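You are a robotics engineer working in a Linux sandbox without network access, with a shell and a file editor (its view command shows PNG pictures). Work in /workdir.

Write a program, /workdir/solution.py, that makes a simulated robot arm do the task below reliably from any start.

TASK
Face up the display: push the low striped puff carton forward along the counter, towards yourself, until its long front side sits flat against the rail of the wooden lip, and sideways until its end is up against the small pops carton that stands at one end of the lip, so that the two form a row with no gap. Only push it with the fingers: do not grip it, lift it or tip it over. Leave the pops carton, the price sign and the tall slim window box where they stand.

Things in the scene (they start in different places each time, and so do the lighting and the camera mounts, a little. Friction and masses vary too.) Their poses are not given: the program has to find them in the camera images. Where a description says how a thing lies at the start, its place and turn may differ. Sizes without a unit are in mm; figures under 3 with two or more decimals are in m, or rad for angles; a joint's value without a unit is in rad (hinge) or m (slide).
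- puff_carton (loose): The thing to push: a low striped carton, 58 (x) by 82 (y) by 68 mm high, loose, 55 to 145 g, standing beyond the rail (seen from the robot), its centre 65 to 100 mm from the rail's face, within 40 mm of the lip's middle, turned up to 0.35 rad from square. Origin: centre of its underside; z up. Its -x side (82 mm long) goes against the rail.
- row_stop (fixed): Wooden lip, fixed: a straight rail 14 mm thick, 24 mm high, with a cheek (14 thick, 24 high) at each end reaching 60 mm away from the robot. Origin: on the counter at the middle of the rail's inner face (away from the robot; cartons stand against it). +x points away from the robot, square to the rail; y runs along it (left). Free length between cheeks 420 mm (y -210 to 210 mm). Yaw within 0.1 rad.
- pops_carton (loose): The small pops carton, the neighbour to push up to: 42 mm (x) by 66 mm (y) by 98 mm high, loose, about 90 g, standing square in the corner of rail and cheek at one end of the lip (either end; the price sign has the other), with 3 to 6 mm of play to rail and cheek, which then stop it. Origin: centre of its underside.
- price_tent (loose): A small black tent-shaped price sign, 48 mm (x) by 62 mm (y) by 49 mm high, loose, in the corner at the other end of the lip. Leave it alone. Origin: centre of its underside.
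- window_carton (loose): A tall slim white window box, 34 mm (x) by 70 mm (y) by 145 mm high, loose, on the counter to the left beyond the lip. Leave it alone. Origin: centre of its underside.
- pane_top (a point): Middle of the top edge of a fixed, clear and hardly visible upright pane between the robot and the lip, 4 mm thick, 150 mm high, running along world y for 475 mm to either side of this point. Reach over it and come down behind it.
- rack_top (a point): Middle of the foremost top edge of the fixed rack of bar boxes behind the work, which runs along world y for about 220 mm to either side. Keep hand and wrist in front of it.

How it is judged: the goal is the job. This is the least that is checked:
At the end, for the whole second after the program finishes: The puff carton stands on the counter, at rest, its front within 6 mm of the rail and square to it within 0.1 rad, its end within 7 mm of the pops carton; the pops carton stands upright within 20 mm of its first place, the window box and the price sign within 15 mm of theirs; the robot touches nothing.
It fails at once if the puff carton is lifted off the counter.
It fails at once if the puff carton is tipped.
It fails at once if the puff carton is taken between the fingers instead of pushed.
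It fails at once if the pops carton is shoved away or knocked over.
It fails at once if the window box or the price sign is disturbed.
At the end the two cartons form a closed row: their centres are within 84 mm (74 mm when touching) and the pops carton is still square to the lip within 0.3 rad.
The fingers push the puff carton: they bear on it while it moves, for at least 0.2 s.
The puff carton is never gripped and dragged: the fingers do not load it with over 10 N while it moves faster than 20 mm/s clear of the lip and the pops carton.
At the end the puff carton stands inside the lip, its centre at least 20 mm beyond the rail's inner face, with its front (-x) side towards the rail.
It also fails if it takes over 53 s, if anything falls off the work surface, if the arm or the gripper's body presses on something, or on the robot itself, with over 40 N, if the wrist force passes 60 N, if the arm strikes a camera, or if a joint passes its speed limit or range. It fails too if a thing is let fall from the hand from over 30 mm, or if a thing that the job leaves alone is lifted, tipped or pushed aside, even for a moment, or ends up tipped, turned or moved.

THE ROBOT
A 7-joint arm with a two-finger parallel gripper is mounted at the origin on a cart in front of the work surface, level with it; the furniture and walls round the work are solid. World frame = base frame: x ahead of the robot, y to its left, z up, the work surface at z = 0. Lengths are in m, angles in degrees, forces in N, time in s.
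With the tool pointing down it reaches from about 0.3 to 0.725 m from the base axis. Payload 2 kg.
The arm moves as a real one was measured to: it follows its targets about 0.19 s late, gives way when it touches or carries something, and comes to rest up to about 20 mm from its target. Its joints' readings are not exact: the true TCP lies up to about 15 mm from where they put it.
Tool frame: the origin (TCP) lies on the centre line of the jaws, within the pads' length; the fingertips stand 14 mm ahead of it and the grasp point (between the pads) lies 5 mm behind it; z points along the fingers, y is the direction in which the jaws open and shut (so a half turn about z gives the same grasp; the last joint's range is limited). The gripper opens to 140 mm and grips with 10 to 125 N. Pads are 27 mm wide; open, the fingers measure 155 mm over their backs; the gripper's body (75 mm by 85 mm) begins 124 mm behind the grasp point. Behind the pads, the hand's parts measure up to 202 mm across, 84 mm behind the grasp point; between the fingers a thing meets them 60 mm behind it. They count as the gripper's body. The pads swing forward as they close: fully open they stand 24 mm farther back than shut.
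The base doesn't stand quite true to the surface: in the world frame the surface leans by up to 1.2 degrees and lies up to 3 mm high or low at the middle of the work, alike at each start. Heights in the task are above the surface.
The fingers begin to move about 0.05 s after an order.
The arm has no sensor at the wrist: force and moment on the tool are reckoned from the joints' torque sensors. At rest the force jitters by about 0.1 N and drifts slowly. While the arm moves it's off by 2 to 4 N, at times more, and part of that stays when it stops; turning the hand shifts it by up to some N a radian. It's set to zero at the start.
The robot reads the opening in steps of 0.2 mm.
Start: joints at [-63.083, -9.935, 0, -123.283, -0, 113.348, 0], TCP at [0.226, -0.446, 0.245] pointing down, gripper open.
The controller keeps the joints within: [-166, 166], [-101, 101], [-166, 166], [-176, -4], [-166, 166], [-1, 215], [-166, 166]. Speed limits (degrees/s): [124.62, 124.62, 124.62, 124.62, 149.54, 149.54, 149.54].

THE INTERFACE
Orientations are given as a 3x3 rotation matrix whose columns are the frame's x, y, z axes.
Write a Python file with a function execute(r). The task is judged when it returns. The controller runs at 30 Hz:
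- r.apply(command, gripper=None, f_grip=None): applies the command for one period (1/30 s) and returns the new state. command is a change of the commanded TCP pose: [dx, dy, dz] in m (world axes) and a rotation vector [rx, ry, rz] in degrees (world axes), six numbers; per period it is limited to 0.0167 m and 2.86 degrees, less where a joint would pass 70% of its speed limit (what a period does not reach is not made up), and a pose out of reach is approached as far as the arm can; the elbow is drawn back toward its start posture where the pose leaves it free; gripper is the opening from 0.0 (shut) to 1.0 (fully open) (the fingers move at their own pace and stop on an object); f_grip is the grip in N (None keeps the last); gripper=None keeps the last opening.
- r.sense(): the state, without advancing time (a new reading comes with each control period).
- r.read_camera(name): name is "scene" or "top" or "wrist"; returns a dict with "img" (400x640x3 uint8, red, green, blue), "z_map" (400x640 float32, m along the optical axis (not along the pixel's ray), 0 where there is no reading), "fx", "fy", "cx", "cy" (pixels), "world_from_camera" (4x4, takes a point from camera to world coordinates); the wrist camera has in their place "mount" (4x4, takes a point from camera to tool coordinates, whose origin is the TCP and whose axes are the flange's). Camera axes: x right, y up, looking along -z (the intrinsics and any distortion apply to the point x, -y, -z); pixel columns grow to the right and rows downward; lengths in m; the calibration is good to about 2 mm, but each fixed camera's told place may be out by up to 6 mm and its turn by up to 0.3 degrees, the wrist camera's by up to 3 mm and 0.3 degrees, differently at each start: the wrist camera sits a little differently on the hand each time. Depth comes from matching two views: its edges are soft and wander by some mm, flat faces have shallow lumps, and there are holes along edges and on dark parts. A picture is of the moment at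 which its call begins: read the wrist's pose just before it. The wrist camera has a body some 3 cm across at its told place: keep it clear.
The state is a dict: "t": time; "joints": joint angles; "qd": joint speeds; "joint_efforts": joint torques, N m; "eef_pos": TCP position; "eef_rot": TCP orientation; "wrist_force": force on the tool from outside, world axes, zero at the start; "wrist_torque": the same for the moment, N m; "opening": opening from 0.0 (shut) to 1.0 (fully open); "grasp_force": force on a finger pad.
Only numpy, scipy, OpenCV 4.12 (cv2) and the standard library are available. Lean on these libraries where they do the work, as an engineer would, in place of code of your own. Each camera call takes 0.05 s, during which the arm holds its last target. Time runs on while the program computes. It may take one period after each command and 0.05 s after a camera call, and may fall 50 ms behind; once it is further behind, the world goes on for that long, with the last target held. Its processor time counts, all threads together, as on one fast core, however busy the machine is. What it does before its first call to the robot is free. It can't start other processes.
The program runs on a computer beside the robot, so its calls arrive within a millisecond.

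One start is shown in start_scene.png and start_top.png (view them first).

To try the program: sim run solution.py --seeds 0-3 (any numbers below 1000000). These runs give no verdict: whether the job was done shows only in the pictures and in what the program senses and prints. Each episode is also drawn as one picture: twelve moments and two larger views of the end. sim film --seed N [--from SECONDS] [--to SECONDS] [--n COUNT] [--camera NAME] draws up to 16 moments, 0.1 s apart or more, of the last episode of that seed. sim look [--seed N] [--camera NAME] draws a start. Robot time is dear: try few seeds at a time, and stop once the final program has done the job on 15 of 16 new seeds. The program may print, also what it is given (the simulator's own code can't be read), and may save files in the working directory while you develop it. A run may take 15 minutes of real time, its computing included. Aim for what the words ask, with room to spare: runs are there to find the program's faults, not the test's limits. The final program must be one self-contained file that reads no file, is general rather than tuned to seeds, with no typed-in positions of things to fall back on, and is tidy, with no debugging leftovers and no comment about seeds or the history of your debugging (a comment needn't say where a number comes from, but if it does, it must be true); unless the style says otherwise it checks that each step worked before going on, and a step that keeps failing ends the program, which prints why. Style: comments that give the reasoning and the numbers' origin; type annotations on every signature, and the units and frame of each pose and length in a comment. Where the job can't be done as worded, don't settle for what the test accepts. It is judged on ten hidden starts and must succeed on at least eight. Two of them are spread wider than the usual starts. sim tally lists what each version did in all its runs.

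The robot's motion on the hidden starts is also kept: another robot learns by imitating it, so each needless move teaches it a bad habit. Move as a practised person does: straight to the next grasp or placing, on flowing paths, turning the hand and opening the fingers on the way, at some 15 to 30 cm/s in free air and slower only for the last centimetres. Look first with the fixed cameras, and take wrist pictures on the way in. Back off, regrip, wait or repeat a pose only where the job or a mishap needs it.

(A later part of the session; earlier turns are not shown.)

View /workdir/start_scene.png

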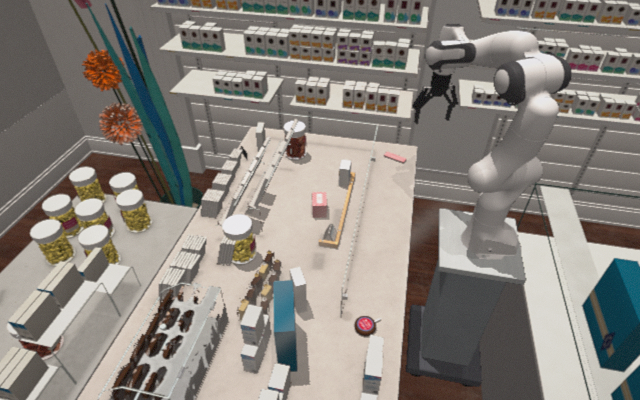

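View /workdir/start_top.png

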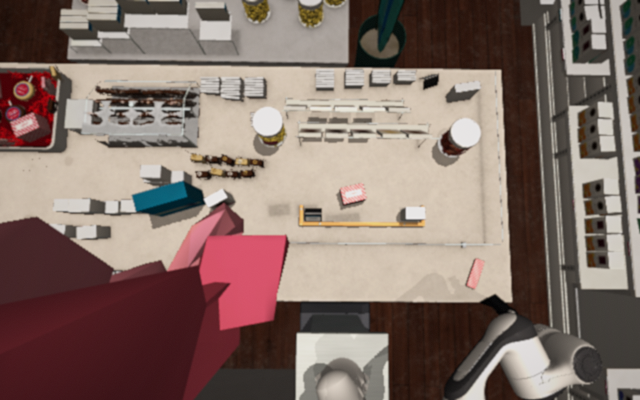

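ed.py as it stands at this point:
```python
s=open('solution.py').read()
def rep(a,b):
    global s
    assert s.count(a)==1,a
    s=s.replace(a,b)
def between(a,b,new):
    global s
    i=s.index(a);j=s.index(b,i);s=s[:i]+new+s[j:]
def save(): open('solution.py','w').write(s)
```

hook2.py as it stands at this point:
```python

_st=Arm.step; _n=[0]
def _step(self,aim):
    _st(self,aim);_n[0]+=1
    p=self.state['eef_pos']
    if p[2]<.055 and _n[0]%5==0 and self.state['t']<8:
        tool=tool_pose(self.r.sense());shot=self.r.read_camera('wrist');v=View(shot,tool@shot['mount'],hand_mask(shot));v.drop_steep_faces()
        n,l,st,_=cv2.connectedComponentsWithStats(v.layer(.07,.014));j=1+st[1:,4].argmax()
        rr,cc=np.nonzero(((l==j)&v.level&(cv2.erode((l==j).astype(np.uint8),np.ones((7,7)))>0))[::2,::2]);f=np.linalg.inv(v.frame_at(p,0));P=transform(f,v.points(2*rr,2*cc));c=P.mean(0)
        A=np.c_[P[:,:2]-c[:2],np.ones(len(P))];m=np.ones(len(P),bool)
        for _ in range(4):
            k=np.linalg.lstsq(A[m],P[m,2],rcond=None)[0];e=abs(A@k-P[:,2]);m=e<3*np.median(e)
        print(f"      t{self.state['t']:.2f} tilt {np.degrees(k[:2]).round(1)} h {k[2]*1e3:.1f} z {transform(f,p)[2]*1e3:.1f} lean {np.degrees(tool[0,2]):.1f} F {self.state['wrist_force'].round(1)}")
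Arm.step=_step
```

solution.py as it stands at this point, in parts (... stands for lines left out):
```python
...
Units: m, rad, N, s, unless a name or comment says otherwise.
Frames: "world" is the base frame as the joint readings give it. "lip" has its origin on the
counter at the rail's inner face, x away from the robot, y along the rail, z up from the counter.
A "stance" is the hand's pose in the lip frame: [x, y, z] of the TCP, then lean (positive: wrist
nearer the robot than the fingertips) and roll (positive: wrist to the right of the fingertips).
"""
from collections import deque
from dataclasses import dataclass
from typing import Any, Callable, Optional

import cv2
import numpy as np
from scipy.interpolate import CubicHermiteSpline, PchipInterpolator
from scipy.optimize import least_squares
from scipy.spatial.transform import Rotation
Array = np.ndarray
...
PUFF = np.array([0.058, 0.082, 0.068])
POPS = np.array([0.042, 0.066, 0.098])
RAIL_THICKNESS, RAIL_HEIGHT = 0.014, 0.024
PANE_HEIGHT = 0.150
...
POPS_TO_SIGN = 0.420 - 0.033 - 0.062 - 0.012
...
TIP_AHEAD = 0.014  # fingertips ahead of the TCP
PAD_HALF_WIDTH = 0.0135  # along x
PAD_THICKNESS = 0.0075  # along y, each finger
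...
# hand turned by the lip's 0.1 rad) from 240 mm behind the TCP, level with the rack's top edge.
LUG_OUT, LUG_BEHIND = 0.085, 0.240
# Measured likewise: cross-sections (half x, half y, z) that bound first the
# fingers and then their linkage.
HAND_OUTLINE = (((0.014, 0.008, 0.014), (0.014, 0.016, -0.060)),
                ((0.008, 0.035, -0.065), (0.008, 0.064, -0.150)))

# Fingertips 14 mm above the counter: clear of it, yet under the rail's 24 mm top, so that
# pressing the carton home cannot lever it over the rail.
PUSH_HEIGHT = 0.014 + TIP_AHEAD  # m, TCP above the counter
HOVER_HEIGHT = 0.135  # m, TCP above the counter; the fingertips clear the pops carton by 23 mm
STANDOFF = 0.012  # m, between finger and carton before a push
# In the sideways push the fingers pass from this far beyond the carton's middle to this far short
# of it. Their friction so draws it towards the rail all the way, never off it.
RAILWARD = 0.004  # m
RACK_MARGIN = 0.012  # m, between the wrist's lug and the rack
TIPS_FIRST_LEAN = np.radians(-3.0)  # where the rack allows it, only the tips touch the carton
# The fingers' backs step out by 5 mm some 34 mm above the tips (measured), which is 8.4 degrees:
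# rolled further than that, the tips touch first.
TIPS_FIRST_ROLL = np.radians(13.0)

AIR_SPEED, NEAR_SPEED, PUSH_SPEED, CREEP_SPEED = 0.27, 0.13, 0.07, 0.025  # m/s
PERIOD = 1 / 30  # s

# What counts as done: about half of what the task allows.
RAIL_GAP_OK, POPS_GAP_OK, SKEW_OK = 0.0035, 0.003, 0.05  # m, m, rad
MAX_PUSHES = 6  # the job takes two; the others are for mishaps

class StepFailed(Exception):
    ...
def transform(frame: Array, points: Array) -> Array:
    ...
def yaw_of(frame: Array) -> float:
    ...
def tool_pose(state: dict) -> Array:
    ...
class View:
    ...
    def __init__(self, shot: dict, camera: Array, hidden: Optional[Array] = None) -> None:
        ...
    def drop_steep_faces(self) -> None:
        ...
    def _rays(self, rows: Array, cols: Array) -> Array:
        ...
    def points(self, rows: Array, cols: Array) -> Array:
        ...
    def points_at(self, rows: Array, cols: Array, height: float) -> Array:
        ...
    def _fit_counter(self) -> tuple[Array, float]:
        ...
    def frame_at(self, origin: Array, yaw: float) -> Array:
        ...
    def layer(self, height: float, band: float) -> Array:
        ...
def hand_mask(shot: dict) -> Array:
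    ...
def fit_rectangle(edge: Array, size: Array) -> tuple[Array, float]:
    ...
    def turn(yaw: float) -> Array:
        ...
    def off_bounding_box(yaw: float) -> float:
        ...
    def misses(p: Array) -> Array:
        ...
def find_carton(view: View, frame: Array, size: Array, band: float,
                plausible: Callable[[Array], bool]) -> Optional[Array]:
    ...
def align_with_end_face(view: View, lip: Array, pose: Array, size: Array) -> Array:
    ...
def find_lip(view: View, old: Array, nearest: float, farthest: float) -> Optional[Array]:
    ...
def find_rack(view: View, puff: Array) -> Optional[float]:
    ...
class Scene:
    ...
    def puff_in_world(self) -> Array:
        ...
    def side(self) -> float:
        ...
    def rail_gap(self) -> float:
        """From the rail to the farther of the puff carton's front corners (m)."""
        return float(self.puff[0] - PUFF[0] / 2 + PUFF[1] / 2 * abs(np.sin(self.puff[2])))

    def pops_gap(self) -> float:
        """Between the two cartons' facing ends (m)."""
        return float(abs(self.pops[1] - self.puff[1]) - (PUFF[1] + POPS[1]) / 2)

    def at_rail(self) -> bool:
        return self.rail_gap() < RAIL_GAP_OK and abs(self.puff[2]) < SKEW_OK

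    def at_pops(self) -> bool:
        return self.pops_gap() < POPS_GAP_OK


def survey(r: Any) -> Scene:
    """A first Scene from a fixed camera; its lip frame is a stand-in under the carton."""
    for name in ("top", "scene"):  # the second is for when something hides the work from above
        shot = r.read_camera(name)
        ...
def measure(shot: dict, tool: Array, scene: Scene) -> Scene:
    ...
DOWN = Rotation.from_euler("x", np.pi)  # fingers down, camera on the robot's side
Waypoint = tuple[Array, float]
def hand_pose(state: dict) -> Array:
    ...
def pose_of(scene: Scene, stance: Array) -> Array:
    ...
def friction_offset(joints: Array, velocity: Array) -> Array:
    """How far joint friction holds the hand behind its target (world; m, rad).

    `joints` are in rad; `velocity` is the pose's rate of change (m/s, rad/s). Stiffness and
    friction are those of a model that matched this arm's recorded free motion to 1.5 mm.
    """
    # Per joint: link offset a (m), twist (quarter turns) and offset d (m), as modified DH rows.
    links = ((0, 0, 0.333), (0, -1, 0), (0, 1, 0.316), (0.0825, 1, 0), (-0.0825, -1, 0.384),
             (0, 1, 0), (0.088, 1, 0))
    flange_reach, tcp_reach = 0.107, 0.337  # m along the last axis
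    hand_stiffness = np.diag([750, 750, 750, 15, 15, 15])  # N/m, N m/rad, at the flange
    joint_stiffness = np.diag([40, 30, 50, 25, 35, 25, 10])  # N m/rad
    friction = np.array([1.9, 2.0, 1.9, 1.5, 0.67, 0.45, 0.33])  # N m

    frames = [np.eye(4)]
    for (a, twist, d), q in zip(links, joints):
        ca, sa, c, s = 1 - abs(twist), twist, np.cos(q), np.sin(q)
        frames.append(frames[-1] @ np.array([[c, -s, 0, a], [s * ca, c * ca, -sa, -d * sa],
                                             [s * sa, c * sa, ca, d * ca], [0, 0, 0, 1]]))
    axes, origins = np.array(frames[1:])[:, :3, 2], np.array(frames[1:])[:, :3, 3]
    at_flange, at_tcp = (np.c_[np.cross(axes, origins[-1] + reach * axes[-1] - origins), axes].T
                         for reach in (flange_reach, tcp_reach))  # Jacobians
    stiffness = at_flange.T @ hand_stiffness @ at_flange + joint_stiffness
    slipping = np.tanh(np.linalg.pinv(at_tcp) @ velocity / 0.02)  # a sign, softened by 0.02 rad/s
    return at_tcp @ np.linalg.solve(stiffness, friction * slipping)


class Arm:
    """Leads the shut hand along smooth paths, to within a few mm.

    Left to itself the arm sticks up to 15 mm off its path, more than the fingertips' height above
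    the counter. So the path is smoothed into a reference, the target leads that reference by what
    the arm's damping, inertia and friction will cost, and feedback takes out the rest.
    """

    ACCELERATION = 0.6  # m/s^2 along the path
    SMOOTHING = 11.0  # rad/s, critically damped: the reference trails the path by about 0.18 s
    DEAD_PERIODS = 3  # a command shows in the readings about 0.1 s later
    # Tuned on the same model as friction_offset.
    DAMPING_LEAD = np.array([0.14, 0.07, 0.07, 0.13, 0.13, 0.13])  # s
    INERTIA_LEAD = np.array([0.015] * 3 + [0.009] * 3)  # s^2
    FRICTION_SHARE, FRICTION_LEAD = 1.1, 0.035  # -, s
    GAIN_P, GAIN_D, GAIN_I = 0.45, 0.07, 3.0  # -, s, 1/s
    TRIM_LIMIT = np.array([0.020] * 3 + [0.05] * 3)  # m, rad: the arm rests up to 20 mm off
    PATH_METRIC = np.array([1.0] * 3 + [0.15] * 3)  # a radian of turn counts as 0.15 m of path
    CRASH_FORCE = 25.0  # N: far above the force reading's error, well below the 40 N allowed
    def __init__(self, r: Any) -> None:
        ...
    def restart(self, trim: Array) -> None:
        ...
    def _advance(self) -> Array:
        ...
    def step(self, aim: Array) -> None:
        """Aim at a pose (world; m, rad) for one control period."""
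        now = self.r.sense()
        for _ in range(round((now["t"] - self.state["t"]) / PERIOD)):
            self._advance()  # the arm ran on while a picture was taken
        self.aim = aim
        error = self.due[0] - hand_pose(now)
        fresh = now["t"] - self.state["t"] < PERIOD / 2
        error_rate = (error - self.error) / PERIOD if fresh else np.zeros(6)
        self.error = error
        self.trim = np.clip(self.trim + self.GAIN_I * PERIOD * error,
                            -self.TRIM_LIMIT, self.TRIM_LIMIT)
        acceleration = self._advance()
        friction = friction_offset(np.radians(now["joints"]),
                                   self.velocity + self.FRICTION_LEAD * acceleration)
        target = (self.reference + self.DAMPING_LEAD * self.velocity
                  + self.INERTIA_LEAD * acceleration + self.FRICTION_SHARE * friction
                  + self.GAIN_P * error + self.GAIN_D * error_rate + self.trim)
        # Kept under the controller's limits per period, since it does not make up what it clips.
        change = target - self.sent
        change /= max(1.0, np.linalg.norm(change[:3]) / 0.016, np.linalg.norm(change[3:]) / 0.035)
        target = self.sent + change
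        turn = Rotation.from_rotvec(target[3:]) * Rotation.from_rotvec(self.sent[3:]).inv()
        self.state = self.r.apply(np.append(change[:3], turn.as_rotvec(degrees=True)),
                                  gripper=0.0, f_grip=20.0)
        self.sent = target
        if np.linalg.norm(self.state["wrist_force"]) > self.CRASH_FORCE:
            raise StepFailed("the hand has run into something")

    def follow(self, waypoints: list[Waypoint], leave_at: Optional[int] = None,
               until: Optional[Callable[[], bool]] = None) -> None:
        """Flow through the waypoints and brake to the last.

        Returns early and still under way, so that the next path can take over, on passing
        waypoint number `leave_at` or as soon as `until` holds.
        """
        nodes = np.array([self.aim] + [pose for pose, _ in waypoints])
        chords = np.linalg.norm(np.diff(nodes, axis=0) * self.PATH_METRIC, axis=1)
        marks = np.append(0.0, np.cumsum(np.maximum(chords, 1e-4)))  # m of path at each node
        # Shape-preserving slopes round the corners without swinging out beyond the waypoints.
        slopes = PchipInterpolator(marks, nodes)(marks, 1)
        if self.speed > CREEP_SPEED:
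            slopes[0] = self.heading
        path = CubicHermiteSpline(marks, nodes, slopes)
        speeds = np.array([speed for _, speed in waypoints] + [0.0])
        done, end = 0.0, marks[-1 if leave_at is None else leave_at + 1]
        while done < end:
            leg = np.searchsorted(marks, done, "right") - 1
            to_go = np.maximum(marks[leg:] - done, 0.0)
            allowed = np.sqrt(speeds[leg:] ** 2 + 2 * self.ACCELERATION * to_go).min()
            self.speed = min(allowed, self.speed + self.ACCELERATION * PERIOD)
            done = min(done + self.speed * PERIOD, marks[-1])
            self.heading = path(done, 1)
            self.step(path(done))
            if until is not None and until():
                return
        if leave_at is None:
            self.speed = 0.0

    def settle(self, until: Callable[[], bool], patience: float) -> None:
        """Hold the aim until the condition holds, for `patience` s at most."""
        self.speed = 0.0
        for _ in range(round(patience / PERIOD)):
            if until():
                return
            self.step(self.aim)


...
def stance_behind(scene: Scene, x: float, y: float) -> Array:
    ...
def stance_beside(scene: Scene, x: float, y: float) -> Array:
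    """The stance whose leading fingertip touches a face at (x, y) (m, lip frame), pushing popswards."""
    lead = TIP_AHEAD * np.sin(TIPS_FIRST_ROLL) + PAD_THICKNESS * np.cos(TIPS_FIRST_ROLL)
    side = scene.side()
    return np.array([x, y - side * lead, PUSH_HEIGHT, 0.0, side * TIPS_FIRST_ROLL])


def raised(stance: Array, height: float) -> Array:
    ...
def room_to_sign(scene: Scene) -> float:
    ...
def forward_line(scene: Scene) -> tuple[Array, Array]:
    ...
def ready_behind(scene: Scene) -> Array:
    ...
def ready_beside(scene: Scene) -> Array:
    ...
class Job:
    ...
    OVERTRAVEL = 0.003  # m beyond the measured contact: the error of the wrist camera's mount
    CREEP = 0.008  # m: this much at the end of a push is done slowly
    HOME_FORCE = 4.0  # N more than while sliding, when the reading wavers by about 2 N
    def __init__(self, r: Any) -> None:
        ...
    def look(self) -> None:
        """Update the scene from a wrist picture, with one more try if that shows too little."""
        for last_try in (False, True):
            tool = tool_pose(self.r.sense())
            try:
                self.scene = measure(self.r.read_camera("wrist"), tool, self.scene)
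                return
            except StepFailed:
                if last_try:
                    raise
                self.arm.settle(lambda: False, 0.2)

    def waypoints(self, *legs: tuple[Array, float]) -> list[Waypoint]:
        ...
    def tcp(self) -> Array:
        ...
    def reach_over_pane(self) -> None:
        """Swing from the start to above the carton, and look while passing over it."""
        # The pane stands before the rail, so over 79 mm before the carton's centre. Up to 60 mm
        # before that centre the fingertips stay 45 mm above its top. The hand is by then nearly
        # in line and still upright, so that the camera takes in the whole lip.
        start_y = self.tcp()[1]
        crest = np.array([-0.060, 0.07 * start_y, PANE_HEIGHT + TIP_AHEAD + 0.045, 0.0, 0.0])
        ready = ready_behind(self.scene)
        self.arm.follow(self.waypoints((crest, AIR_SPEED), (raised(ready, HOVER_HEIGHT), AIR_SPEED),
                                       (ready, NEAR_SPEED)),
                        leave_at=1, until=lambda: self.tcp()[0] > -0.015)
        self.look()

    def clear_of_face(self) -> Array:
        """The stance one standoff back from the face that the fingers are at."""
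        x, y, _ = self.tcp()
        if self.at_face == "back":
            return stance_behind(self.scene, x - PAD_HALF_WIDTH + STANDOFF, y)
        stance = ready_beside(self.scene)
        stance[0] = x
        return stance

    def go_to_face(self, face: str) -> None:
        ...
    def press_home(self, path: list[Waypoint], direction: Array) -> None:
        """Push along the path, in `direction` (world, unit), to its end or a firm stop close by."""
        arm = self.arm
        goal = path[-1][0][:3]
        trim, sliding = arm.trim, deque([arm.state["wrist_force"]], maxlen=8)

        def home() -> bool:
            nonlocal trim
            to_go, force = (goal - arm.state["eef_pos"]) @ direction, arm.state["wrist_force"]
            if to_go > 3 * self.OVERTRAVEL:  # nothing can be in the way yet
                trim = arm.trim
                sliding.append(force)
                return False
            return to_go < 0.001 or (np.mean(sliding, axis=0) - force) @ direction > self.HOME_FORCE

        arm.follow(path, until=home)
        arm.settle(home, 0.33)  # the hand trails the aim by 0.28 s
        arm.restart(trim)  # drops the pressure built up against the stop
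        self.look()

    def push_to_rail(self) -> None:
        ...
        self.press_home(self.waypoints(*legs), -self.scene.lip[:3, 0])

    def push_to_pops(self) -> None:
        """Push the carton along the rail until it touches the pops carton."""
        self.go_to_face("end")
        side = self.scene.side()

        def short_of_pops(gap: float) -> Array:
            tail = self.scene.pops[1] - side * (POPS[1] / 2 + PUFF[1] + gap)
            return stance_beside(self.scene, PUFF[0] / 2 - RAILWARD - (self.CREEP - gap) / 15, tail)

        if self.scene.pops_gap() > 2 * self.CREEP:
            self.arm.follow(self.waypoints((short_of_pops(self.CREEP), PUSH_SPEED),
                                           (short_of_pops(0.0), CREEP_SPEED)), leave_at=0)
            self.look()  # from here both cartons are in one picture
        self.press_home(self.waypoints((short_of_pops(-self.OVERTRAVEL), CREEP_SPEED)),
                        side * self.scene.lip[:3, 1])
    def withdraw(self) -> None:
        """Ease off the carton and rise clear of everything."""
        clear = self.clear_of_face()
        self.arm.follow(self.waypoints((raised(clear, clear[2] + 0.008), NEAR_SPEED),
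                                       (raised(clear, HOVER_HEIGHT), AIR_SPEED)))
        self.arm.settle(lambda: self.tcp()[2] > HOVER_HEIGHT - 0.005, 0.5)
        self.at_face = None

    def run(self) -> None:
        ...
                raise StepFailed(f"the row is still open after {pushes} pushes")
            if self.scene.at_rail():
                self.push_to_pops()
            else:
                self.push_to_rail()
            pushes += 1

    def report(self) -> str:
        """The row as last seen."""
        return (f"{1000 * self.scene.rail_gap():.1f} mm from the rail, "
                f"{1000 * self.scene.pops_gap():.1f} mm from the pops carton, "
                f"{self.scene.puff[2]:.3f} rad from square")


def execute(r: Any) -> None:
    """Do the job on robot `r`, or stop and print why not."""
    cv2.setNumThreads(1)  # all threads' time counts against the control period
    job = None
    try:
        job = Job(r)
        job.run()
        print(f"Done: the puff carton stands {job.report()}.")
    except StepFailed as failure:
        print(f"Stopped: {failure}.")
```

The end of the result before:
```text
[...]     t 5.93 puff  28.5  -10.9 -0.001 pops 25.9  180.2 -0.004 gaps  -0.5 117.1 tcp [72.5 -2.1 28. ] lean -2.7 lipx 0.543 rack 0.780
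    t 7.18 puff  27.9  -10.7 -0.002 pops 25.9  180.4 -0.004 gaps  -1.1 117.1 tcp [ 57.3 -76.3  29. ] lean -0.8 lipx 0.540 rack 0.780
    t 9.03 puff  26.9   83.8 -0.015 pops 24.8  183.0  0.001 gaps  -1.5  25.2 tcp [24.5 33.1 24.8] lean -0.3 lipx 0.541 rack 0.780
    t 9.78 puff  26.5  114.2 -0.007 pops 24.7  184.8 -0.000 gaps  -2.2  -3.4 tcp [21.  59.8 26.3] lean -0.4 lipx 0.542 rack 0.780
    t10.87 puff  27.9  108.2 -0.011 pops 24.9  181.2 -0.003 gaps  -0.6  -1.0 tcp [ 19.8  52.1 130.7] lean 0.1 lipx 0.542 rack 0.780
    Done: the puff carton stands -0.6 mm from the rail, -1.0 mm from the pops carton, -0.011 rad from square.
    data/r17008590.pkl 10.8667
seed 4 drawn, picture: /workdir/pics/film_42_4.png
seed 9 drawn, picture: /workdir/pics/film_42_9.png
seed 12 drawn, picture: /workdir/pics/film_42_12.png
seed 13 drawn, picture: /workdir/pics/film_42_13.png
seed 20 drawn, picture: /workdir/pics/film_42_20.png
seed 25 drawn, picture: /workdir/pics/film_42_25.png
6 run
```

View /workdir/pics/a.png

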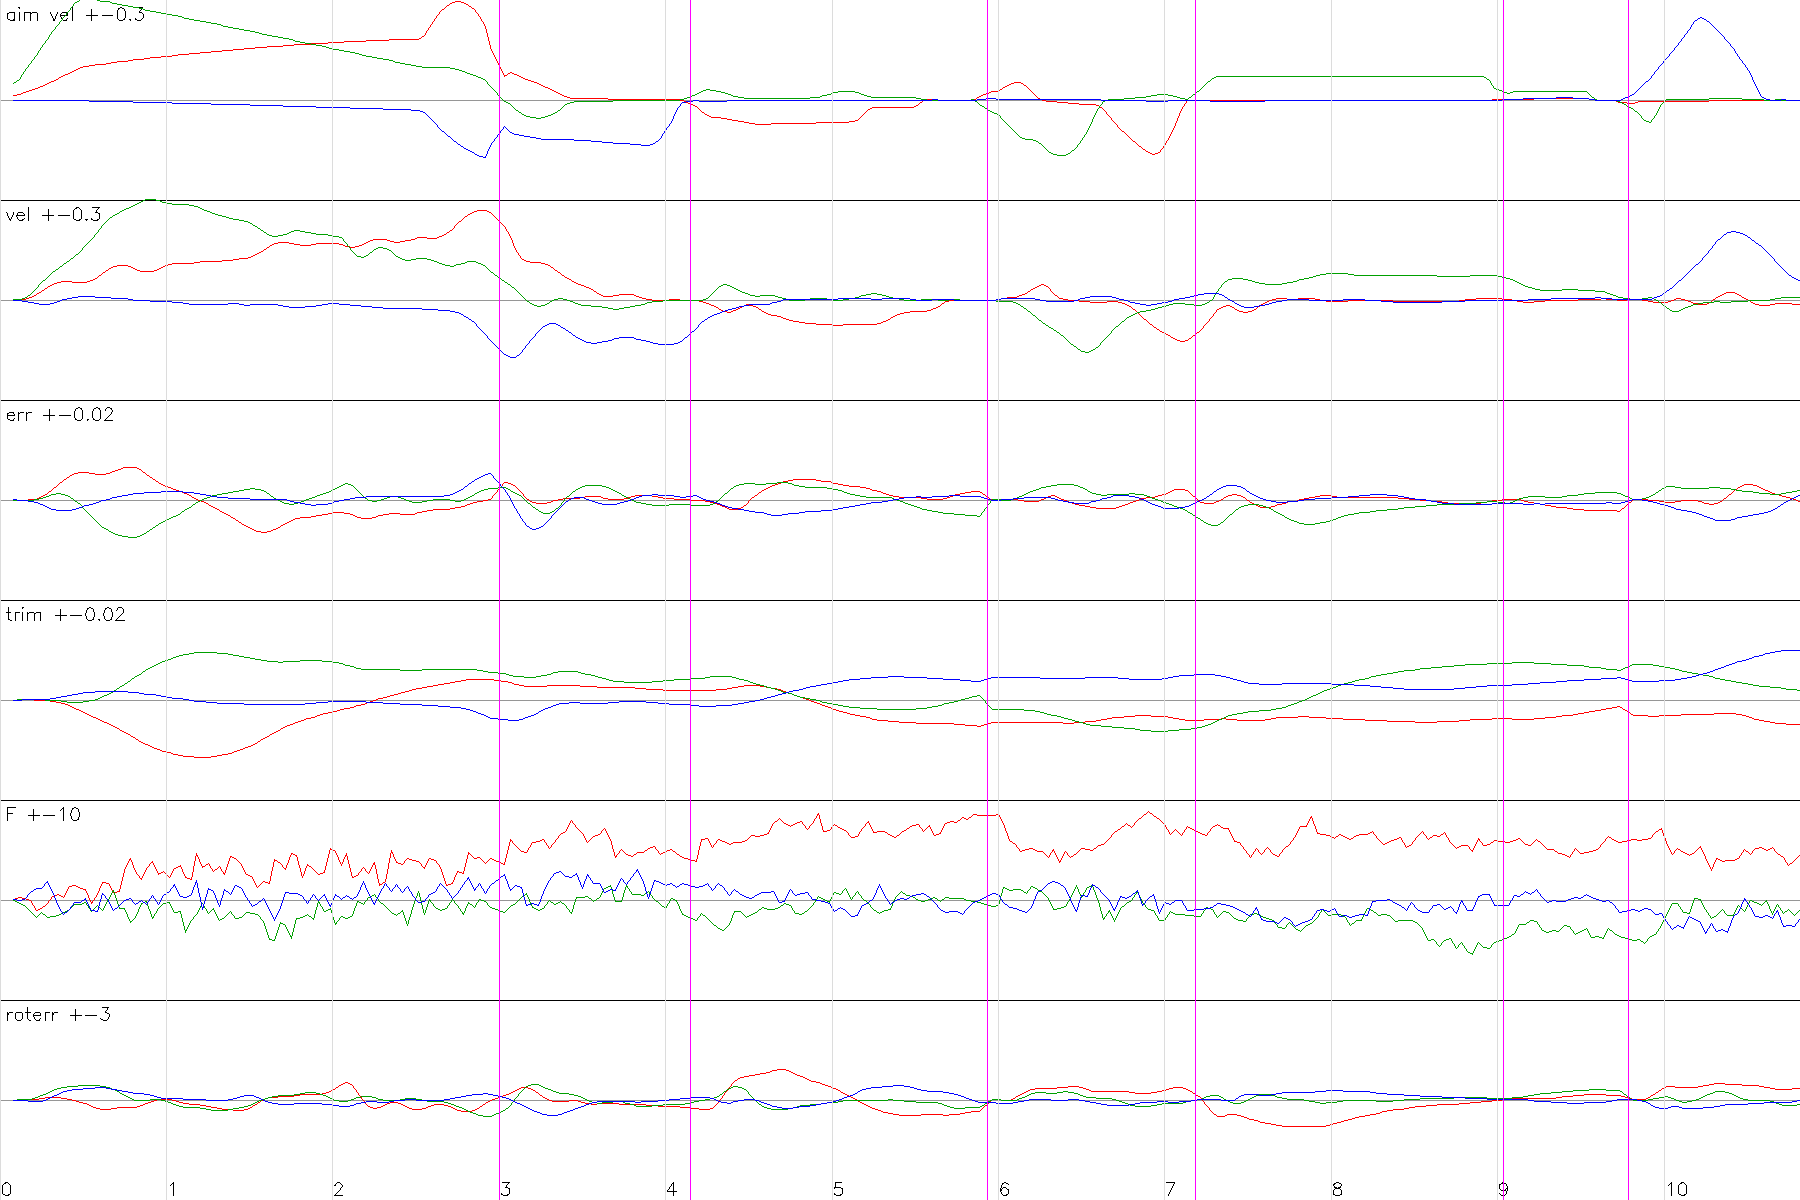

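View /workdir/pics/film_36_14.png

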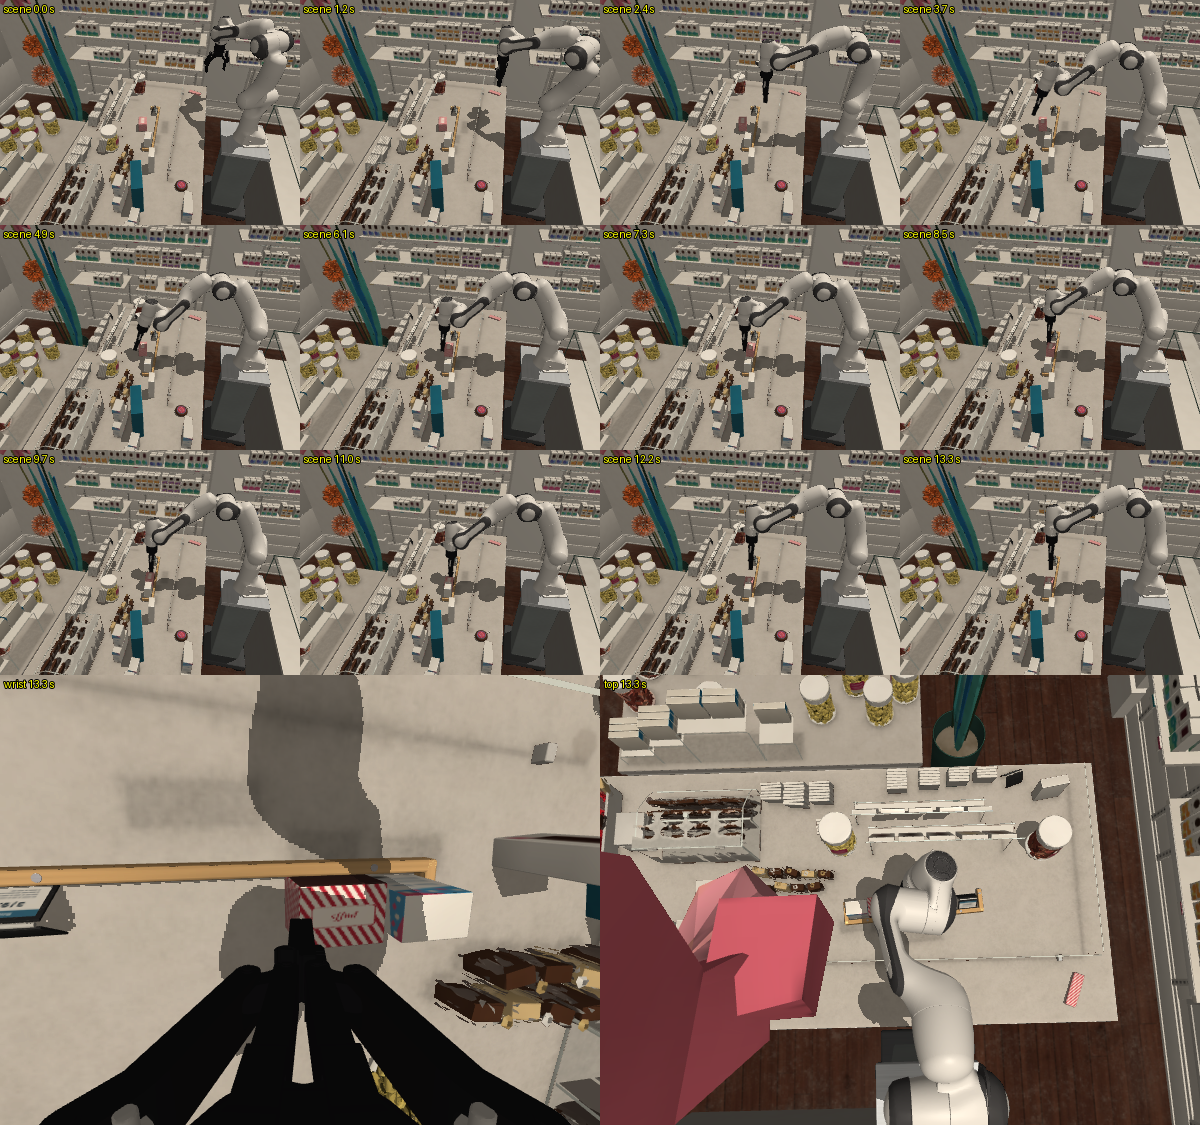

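```bash
cd /workdir; cat > clr.py <<'E'
import pickle,glob,sys,os,numpy as np
from solution import *
def boxpts(hx,hy,z0,z1): return np.array([[x,y,z] for x in np.linspace(-hx,hx,5) for y in np.linspace(-hy,hy,5) for z in np.linspace(z0,z1,12)])
FING=np.vstack([boxpts(.0135,.0075,.014,-.055),boxpts(.008,.0125,-.02,-.06),boxpts(.008,.035,-.068,-.07)])
a=np.linspace(0,6.28,24)
BODY=np.vstack([np.c_[.04*np.cos(a),.043*np.sin(a),a*0+z] for z in np.linspace(-.135,-.42,30)]+[np.array([[.08,.04,z],[.04,.08,z],[.065,.065,z]]) for z in np.linspace(-.235,-.28,6)]+[boxpts(.019,.06,-.1,-.135)])
def dbox(P,pose,size):
    c,s=np.cos(pose[2]),np.sin(pose[2]);l=(P[:,:2]-pose[:2])@np.array([[c,-s],[s,c]])
    d=np.c_[abs(l)-size[:2]/2,P[:,2]-size[2]];return (np.linalg.norm(np.maximum(d,0),axis=1)+np.minimum(d.max(1),0)).min()*1e3
for f in sorted(glob.glob('data/r*.pkl'),key=os.path.getmtime)[-int(sys.argv[1]):]:
    log,shots=pickle.load(open(f,'rb'));sc=[(s[0],Scene(**s[4])) for s in shots if s[4]]
    if len(sc)<7: print(f,'short');continue
    t=np.array([l[0]['t'] for l in log]);T=[tool_pose(l[0]) for l in log]
    def mn(t0,t1,s,fn): return min(fn(transform(np.linalg.inv(s.lip)@T[i],FING)) for i in np.nonzero((t>=t0)&(t<=t1))[0])
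    desc=mn(sc[0][0],sc[1][0]+.1,sc[1][1],lambda P:dbox(P,sc[1][1].puff,PUFF))
    s=sc[3][1];corner=mn(sc[2][0]+.55,sc[3][0]+.1,s,lambda P:dbox(P,s.puff,PUFF))
    sign=mn(sc[2][0],sc[4][0],s,lambda P:dbox(P,np.array([.028,s.pops[1]-s.side()*(POPS_TO_SIGN+.031),0]),np.array([.048,.062,.049])))
    low=min(mn(sc[k][0]-.3,sc[k+1][0],sc[k+1][1],lambda P:P[:,2].min()*1e3) for k in range(1,5))
    rail=mn(sc[3][0],t[-1],sc[4][1],lambda P:P[P[:,2]<.03,0].min()*1e3 if (P[:,2]<.03).any() else 99)
    rk=[];pane=[]
    for X in T:
        B=transform(X,BODY);z=B[:,2]-s.lip[2,3];rk.append((s.rack_x+.4*np.maximum(.275-z,0)-B[:,0])[z<.295].min() if (z<.295).any() else 1)
        A=np.vstack([B,transform(X,FING)]);pane.append(np.hypot(A[:,0]-.465,np.maximum(A[:,2]-s.lip[2,3]-.15,0)).min())
    print(f"{f} desc {desc:.0f} corner {corner:.0f} sign {sign:.0f} counter {low:.0f} rail {rail:.0f} rack {min(rk)*1e3:.0f}@{t[np.argmin(rk)]:.1f} pane {min(pane)*1e3:.0f} puffx {sc[1][1].puff_in_world()[0]:.3f} looks {len(shots)}")
E
python3 clr.py 9
```

```text
data/r16941366.pkl desc 15 corner 11 sign 26 counter 9 rail 10 rack 21@7.9 pane 56 puffx 0.688 looks 7
data/r16941661.pkl desc 12 corner 11 sign 55 counter 10 rail 10 rack 12@8.1 pane 62 puffx 0.703 looks 7
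data/r16943220.pkl desc 15 corner 11 sign 66 counter 11 rail 9 rack 23@4.8 pane 59 puffx 0.702 looks 7
data/r16991413.pkl desc 6 corner 4 sign 72 counter 8 rail 11 rack 43@3.7 pane 31 puffx 0.591 looks 7
data/r16991869.pkl desc 14 corner 13 sign 34 counter 9 rail 7 rack 21@6.1 pane 58 puffx 0.682 looks 7
data/r16994122.pkl desc 12 corner 11 sign 67 counter 11 rail 7 rack 23@4.5 pane 59 puffx 0.620 looks 7
data/r16997248.pkl desc 9 corner 7 sign 26 counter 8 rail 12 rack 16@4.7 pane 56 puffx 0.677 looks 7
data/r17007556.pkl desc 6 corner 5 sign 64 counter 8 rail 12 rack 43@3.6 pane 41 puffx 0.593 looks 7
data/r17008590.pkl desc 13 corner 12 sign 36 counter 9 rail 7 rack 23@4.5 pane 54 puffx 0.628 looks 7
```

```bash
cd /workdir; python3 - <<'E'
from ed import *
rep("STANDOFF = 0.012","STANDOFF = 0.015")
rep("# Fingertips 14 mm above","# Fingertips 16 mm above");rep("PUSH_HEIGHT = 0.014 +","PUSH_HEIGHT = 0.016 +")
rep("0.27, 0.13, 0.07, 0.025","0.27, 0.15, 0.08, 0.025")
rep("free motion to 1.5 mm.","free motion to 1.5 mm rms.")
rep("    # Tuned on the same model as friction_offset.\n","    # The leads suit the same model as friction_offset. Twice this GAIN_D makes the hand ripple.\n")
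rep('''        self.sent = target
        if np.linalg.norm(self.state["wrist_force"]) > self.CRASH_FORCE:
            raise StepFailed("the hand has run into something")
''','''        self.sent = target
''')
rep('''            self.step(path(done))
''','''            self.step(path(done))
            if np.linalg.norm(self.state["wrist_force"]) > self.CRASH_FORCE:
                raise StepFailed("the hand has run into something")
''')
between("    def settle(","\n\n# ---",'''    def settle(self, patience: float, until: Optional[Callable[[], bool]] = None) -> None:
        """Hold the aim for `patience` s, or just as long as `until` does not hold."""
        self.speed = 0.0
        for _ in range(round(patience / PERIOD)):
            if until is not None and until():
                return
            self.step(self.aim)
''')
rep("self.arm.settle(lambda: False, 0.2)","self.arm.settle(0.2)")
rep("arm.settle(home, 0.33)","arm.settle(0.33, until=home)")
rep("self.arm.settle(lambda: self.tcp()[2] > HOVER_HEIGHT - 0.005, 0.5)","self.arm.settle(0.5, until=lambda: self.tcp()[2] > HOVER_HEIGHT - 0.005)")
rep('''until=lambda: self.tcp()[0] > -0.015)
        self.look()
''','''until=lambda: self.tcp()[0] > -0.015)
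        try:
            self.look()
        except StepFailed:  # try the wider view from higher up, at rest right over the carton
            self.arm.follow(self.waypoints((raised(np.zeros(5), crest[2] + 0.03), AIR_SPEED)))
            self.arm.settle(0.4)
            self.look()
''')
rep('''        stance = ready_beside(self.scene)
        stance[0] = x
        return stance
''','''        return np.append(x, ready_beside(self.scene)[1:])
''')
rep('''    def report(self)''','''    def stand_down(self) -> None:
        """After a failure, stop pressing and take the hand out of the display if it will come."""
        self.arm.restart(np.zeros(6))
        self.arm.settle(0.3)
        if self.at_face is not None:
            with suppress(StepFailed):
                self.withdraw()

    def report(self)''')
rep("from dataclasses","from contextlib import suppress\nfrom dataclasses")
rep('''        print(f"Stopped: {failure}.")
''','''        print(f"Stopped: {failure}.")
        if job is not None:
            job.stand_down()
''')
rep('''    def at_rail(self) -> bool:
''','''    def at_rail(self) -> bool:
        """Whether the puff carton's front lies flat against the rail."""
''')
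rep('''    def at_pops(self) -> bool:
''','''    def at_pops(self) -> bool:
        """Whether the gap in the row is closed."""
''')
rep('''        def short_of_pops(gap: float) -> Array:
            tail = self.scene.pops[1] - side * (POPS[1] / 2 + PUFF[1] + gap)
            return stance_beside(self.scene, PUFF[0] / 2 - RAILWARD - (self.CREEP - gap) / 15, tail)
''','''        def short_of_pops(gap: float) -> Array:
            """The stance that leaves `gap` m between the cartons."""
            tail = self.scene.pops[1] - side * (POPS[1] / 2 + PUFF[1] + gap)
            return stance_beside(self.scene, PUFF[0] / 2 - RAILWARD, tail)
''')
rep('"""The stance whose leading fingertip touches a face at (x, y) (m, lip frame), pushing popswards."""','"""The stance whose fingertips touch the carton\'s trailing end at (x, y) (m, lip frame)."""')
save()
E
cat > hook3.py <<'E'

_ar,_ap,_lk=Scene.at_rail,Scene.at_pops,Job.look;_c={'n':0}
def _look(self):
    _c['n']+=1
    if _c['n']==1: raise StepFailed('forced')
    _lk(self)
Job.look=_look
Scene.at_rail=lambda s:_ar(s) and _c['n'] not in(7,12)
Scene.at_pops=lambda s:_ap(s) and _c['n'] not in(9,15,17)
E
sed -i "s/self.state\['t'\]<8/self.state['t']>6.5/" hook2.py
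cat solution.py hook.py hook3.py > dev3.py; sim run dev3.py --seeds 30,31; cat solution.py hook.py hook2.py > dev2.py; sim run dev2.py --seeds 32,33
```

```text
seed 30: ran (27.01 s, 0.06 s of it while the program computed)
  peaks (forces smoothed over 0.04 s; joint_speed as a share of its limit): {'wrist_N': 3.01, 'joint_speed': 0.48}
  printed:
    t 3.80 puff  90.9  -16.5 -0.264 pops 25.6 -220.8 -0.016 gaps  72.6 130.3 tcp [ 88.4 -11.8 225.8] lean 0.6 lipx 0.630 rack 0.781
    t 5.58 puff  91.3   -3.6 -0.256 pops 25.8 -208.0 -0.016 gaps  72.7 130.5 tcp [163.1 -13.9  61.1] lean 24.8 lipx 0.630 rack 0.781
    t 7.80 puff  28.8   -8.6  0.018 pops 25.8 -211.6 -0.016 gaps   0.5 129.0 tcp [73.5 -0.4 32.4] lean 4.6 lipx 0.630 rack 0.781
    t 8.98 puff  28.8   -8.0  0.011 pops 25.8 -211.0 -0.016 gaps   0.3 129.0 tcp [50.9 60.6 28.9] lean 3.4 lipx 0.632 rack 0.781
    t10.80 puff  27.8 -114.1  0.006 pops 24.9 -211.6 -0.001 gaps  -0.9  23.5 tcp [ 27.3 -62.4  31.9] lean 0.1 lipx 0.630 rack 0.781
    t11.65 puff  27.6 -142.2  0.001 pops 25.1 -213.9 -0.002 gaps  -1.4  -2.3 tcp [ 26.6 -87.4  32.6] lean 0.0 lipx 0.630 rack 0.781
    t12.83 puff  28.2 -139.9 -0.005 pops 24.9 -213.4 -0.006 gaps  -0.6  -0.5 tcp [  90.3 -114.3   34.8] lean 9.5 lipx 0.629 rack 0.781
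    t14.22 puff  28.3 -141.1 -0.003 pops 25.0 -214.5 -0.005 gaps  -0.6  -0.6 tcp [  73.7 -140.2   32.6] lean 5.1 lipx 0.628 rack 0.781
    t15.47 puff  28.3 -139.3 -0.012 pops 24.8 -213.6 -0.006 gaps  -0.2   0.2 tcp [ 49.3 -71.8  29.3] lean 3.1 lipx 0.630 rack 0.781
    t16.58 puff  27.7 -142.2  0.001 pops 24.9 -214.0 -0.002 gaps  -1.3  -2.3 tcp [ 26.3 -87.8  29.7] lean -0.1 lipx 0.630 rack 0.781
    t17.70 puff  28.2 -144.5 -0.010 pops 25.3 -218.8 -0.005 gaps  -0.4   0.2 tcp [ 26.  -77.4 130.7] lean 0.1 lipx 0.630 rack 0.781
    t19.15 puff  27.9 -142.2  0.001 pops 24.8 -215.5 -0.001 gaps  -1.0  -0.7 tcp [  92.3 -145.7   63.3] lean 10.0 lipx 0.628 rack 0.781
    t20.63 puff  28.2 -142.0 -0.002 pops 25.1 -215.4 -0.003 gaps  -0.8  -0.6 tcp [  73.1 -143.1   31.9] lean 4.9 lipx 0.627 rack 0.781
    t21.82 puff  27.9 -145.2  0.003 pops 24.7 -218.2  0.005 gaps  -1.0  -0.9 tcp [  94.1 -142.9  130.8] lean 9.7 lipx 0.628 rack 0.781
    t23.27 puff  28.4 -141.8 -0.022 pops 24.8 -215.7 -0.004 gaps   0.3  -0.2 tcp [ 28.8 -79.3  53.4] lean -0.4 lipx 0.630 rack 0.781
    t24.34 puff  27.8 -142.9  0.004 pops 24.8 -214.8 -0.008 gaps  -1.0  -2.0 tcp [ 26.2 -88.5  27.8] lean 0.0 lipx 0.630 rack 0.781
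    Stopped: the row is still open after 6 pushes.
    data/r17183726.pkl 25.7083
seed 31: ran (25.68 s, 0.07 s of it while the program computed)
  peaks (forces smoothed over 0.04 s; joint_speed as a share of its limit): {'wrist_N': 3.98, 'joint_speed': 0.34}
  printed:
    t 3.57 puff  87.3  -14.0 -0.241 pops 26.1  197.2 -0.013 gaps  68.0 137.2 tcp [ 94.5  -8.3 237. ] lean 0.0 lipx 0.562 rack 0.778
    t 5.28 puff  87.8   -6.0 -0.215 pops 26.1  204.6 -0.013 gaps  67.6 136.6 tcp [149.6 -20.5  54.5] lean 7.2 lipx 0.562 rack 0.778
    t 7.17 puff  28.2    2.7  0.005 pops 26.1  204.3 -0.013 gaps  -0.6 127.6 tcp [73.4  2.3 31. ] lean -2.4 lipx 0.562 rack 0.778
    t 8.28 puff  28.0    2.8 -0.003 pops 26.1  203.7 -0.013 gaps  -0.9 126.9 tcp [ 64.3 -65.7  28.3] lean -0.9 lipx 0.560 rack 0.778
    t10.10 puff  27.5  108.5 -0.008 pops 25.2  205.3  0.001 gaps  -1.2  22.8 tcp [23.9 55.7 28. ] lean -0.3 lipx 0.561 rack 0.778
    t10.98 puff  28.1  137.2  0.004 pops 24.9  208.9  0.005 gaps  -0.7  -2.3 tcp [23.7 81.7 27.5] lean -0.3 lipx 0.561 rack 0.778
    t12.13 puff  30.2  134.0 -0.003 pops 26.7  207.4 -0.009 gaps   1.3  -0.7 tcp [ 85.4 110.6  28.4] lean -2.9 lipx 0.563 rack 0.778
    t13.18 puff  28.2  134.4  0.006 pops 25.5  208.0 -0.004 gaps  -0.5  -0.4 tcp [ 73.3 136.9  30.4] lean -2.5 lipx 0.564 rack 0.778
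    t14.33 puff  27.9  133.4  0.006 pops 24.7  208.0  0.005 gaps  -0.9   0.5 tcp [57.9 67.  31. ] lean -0.9 lipx 0.562 rack 0.778
    t15.55 puff  27.5  137.6 -0.005 pops 25.1  208.9 -0.002 gaps  -1.3  -2.7 tcp [25.5 81.9 29.4] lean -0.1 lipx 0.561 rack 0.778
    t16.63 puff  28.3  130.9  0.007 pops 25.2  205.1 -0.009 gaps  -0.4   0.3 tcp [ 25.6  71.9 130.8] lean 0.3 lipx 0.560 rack 0.778
    t18.05 puff  29.4  133.6 -0.005 pops 26.5  207.0 -0.000 gaps   0.6  -0.6 tcp [ 83.3 130.2  51.7] lean -3.3 lipx 0.564 rack 0.778
    t19.07 puff  27.7  134.6 -0.004 pops 26.2  208.0 -0.002 gaps  -1.2  -0.6 tcp [ 73.9 133.9  29.7] lean -2.5 lipx 0.564 rack 0.778
    t20.18 puff  29.2  131.0  0.001 pops 26.1  204.3  0.003 gaps   0.3  -0.7 tcp [ 87.1 133.2 130.2] lean -2.9 lipx 0.564 rack 0.778
    t21.60 puff  27.9  133.7  0.020 pops 24.8  207.6 -0.001 gaps  -0.2  -0.1 tcp [34.5 64.8 58.2] lean 0.5 lipx 0.561 rack 0.778
    t22.95 puff  27.9  137.2  0.005 pops 25.0  208.9 -0.000 gaps  -0.9  -2.3 tcp [26.4 81.8 29.5] lean 0.1 lipx 0.561 rack 0.778
    Stopped: the row is still open after 6 pushes.
    data/r17179469.pkl 24.3167
seed 30 drawn, picture: /workdir/pics/film_44_30.png
seed 31 drawn, picture: /workdir/pics/film_44_31.png
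2 run
seed 32: ran (12.97 s)
  peaks (forces smoothed over 0.04 s; joint_speed as a share of its limit): {'wrist_N': 2.22, 'joint_speed': 0.54}
  printed:
    t 3.20 puff  87.4  -20.6  0.115 pops 25.9 -231.8  0.006 gaps  63.1 137.2 tcp [ 74.8 -22.8 194.5] lean -1.7 lipx 0.530 rack 0.783
    t 4.22 puff  87.5  -15.7  0.121 pops 25.9 -227.4  0.006 gaps  63.5 137.7 tcp [146.6 -14.9  50.9] lean -3.0 lipx 0.529 rack 0.783
    t 5.90 puff  28.5  -29.4 -0.001 pops 25.8 -225.6  0.006 gaps  -0.5 122.2 tcp [ 72.  -26.9  30.4] lean -2.6 lipx 0.527 rack 0.783
          t6.53 tilt [-0.  0.] h 67.9 z 28.3 lean -2.0 F [-0.7  0.2  1. ]
          t6.75 tilt [ 0. -0.] h 68.0 z 26.7 lean -1.6 F [ 2.5 -2.  -0.2]
          t6.97 tilt [-0. -0.] h 67.9 z 24.9 lean -0.7 F [1.4 0.3 0. ]
    t 7.13 puff  28.3  -27.8  0.009 pops 25.8 -223.7  0.006 gaps  -0.4 121.9 tcp [53.6 40.6 25.1] lean -1.1 lipx 0.529 rack 0.783
          t7.23 tilt [0. 0.] h 67.9 z 27.2 lean 0.3 F [ 1.   0.7 -1.7]
          t7.45 tilt [-0.1  0. ] h 67.9 z 28.2 lean 0.6 F [0.2 1.7 0.6]
          t7.67 tilt [0.  0.1] h 67.9 z 27.1 lean 0.6 F [ 1.3  1.9 -0.9]
          t7.88 tilt [-0.2 -0. ] h 67.9 z 28.6 lean 0.7 F [ 1.4  2.5 -0.8]
          t8.10 tilt [0. 0.] h 67.9 z 29.2 lean 0.7 F [0.8 1.2 0.7]
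          t8.32 tilt [ 0. -0.] h 67.9 z 29.9 lean 0.7 F [ 0.6  2.9 -0.1]
          t8.53 tilt [-0.1 -0.1] h 67.9 z 30.3 lean 0.7 F [2.4 2.2 0.4]
          t8.75 tilt [-0.1 -0. ] h 67.9 z 30.8 lean 0.8 F [2.7 2.  0.1]
          t8.97 tilt [-0.2 -0.1] h 67.9 z 31.2 lean 0.9 F [0.9 2.1 0.6]
          t9.18 tilt [-0.1 -0.1] h 68.0 z 31.7 lean 0.9 F [ 1.1  2.2 -0.2]
    t 9.35 puff  27.0 -131.4  0.006 pops 24.5 -223.8 -0.008 gaps  -1.7  18.4 tcp [ 26.1 -80.   31.9] lean 0.1 lipx 0.527 rack 0.783
          t9.45 tilt [-0.2 -0. ] h 68.0 z 32.2 lean 0.9 F [0.9 1.2 0.4]
          t9.67 tilt [-0.1  0. ] h 68.0 z 32.1 lean 0.9 F [ 0.7  2.2 -0.2]
          t9.88 tilt [-0.1  0. ] h 67.9 z 30.8 lean 0.8 F [1.2 2.6 1. ]
          t10.10 tilt [-0.2 -0. ] h 68.0 z 30.3 lean 0.8 F [1.3 3.6 1. ]
          t10.32 tilt [-0.1  0. ] h 67.9 z 30.3 lean 0.8 F [1.4 3.8 0.8]
    t10.45 puff  27.4 -153.2  0.003 pops 24.7 -224.7 -0.007 gaps  -1.5  -2.5 tcp [ 25.8 -99.   30.3] lean -0.0 lipx 0.526 rack 0.783
          t10.58 tilt [-0.1 -0. ] h 68.0 z 30.3 lean 0.8 F [1.8 2.7 0.2]
          t10.80 tilt [-0.1  0.1] h 67.9 z 33.7 lean 0.7 F [ 2.  -0.4 -0.9]
    t11.67 puff  27.4 -154.7 -0.009 pops 24.8 -228.5  0.003 gaps  -1.2  -0.1 tcp [ 23.8 -89.1 130.3] lean 0.2 lipx 0.529 rack 0.783
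    Done: the puff carton stands -1.2 mm from the rail, -0.1 mm from the pops carton, -0.009 rad from square.
    data/r17245640.pkl 11.6667
seed 33: ran (12.48 s, 0.05 s of it while the program computed)
  peaks (forces smoothed over 0.04 s; joint_speed as a share of its limit): {'wrist_N': 4.12, 'joint_speed': 0.31}
  printed:
    t 2.93 puff  83.3   -9.3  0.021 pops 25.7  176.2 -0.005 gaps  55.2 111.5 tcp [ 77.7 -18.5 192.6] lean 2.9 lipx 0.574 rack 0.778
    t 3.95 puff  84.4   -2.1  0.033 pops 25.7  182.8 -0.005 gaps  56.7 111.0 tcp [146.   -9.7  55.5] lean 9.1 lipx 0.574 rack 0.778
    t 5.73 puff  27.6   -2.9 -0.004 pops 25.7  181.7 -0.005 gaps  -1.3 110.7 tcp [75.  -4.5 30.9] lean -2.5 lipx 0.573 rack 0.778
          t6.53 tilt [0.2 0. ] h 68.0 z 31.0 lean -1.6 F [ 1.5 -1.2 -0.5]
          t6.75 tilt [-0. -0.] h 68.0 z 31.9 lean -0.6 F [ 2.1 -2.6 -1.6]
    t 6.98 puff  27.7   -3.2 -0.002 pops 25.7  181.9 -0.005 gaps  -1.2 111.1 tcp [ 50.7 -73.1  33.3] lean -0.4 lipx 0.571 rack 0.778
          t7.02 tilt [ 0.  -0.1] h 68.0 z 34.2 lean 0.7 F [-0.5 -3.3 -2.6]
          t7.23 tilt [-0.1 -0. ] h 68.0 z 35.5 lean 1.1 F [-0.9 -4.5  0. ]
          t7.45 tilt [ 0.1 -0.1] h 68.0 z 31.1 lean 1.0 F [-1.5 -5.  -1.4]
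          t7.67 tilt [0. 0.] h 68.0 z 31.4 lean 1.1 F [-0.7 -6.2 -1.3]
          t7.88 tilt [-0.2 -0. ] h 68.0 z 30.2 lean 1.1 F [ 0.4 -5.  -0.8]
          t8.10 tilt [-0.2 -0. ] h 68.0 z 29.1 lean 1.0 F [-1.1 -4.7  0.2]
          t8.32 tilt [-0.1 -0.1] h 68.0 z 28.3 lean 1.0 F [-0.7 -5.8  0.1]
          t8.53 tilt [ 0.1 -0. ] h 68.0 z 27.9 lean 0.9 F [-1.  -4.8  0.3]
          t8.75 tilt [-0.1 -0. ] h 68.0 z 27.7 lean 0.9 F [-0.3 -6.6 -1. ]
          t8.97 tilt [ 0.  -0.1] h 68.0 z 27.7 lean 0.9 F [-2.1 -4.7 -1.2]
    t 9.10 puff  26.6   90.8 -0.018 pops 24.9  183.5  0.004 gaps  -1.6  18.7 tcp [24.9 39.6 27.8] lean -0.3 lipx 0.572 rack 0.778
          t9.23 tilt [-0.  -0.1] h 68.0 z 27.9 lean 0.8 F [-0.5 -3.6 -2.3]
          t9.45 tilt [-0.3  0. ] h 68.0 z 28.0 lean 0.8 F [-0.1 -4.6 -2.5]
          t9.67 tilt [-0.1 -0.1] h 68.0 z 28.4 lean 0.8 F [-0.1 -4.7 -1.1]
    t 9.87 puff  27.1  114.1 -0.008 pops 24.5  184.8  0.005 gaps  -1.6  -3.3 tcp [23.4 60.2 28.6] lean -0.3 lipx 0.572 rack 0.778
          t9.93 tilt [ 0.  -0.1] h 68.0 z 28.6 lean 0.9 F [-1.9 -4.5 -1.4]
          t10.15 tilt [0. 0.] h 68.0 z 30.0 lean 1.0 F [-1.6 -0.8 -1.7]
          t10.37 tilt [-0.2 -0. ] h 68.0 z 41.3 lean 1.4 F [-0.8 -1.  -2.1]
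    t11.13 puff  28.2  108.1  0.003 pops 24.8  181.2 -0.009 gaps  -0.6  -0.8 tcp [ 22.6  49.2 131.8] lean 0.2 lipx 0.572 rack 0.778
    Done: the puff carton stands -0.6 mm from the rail, -0.8 mm from the pops carton, 0.003 rad from square.
    data/r17243650.pkl 11.1333
seed 32 drawn, picture: /workdir/pics/film_46_32.png
seed 33 drawn, picture: /workdir/pics/film_46_33.png
2 run
```

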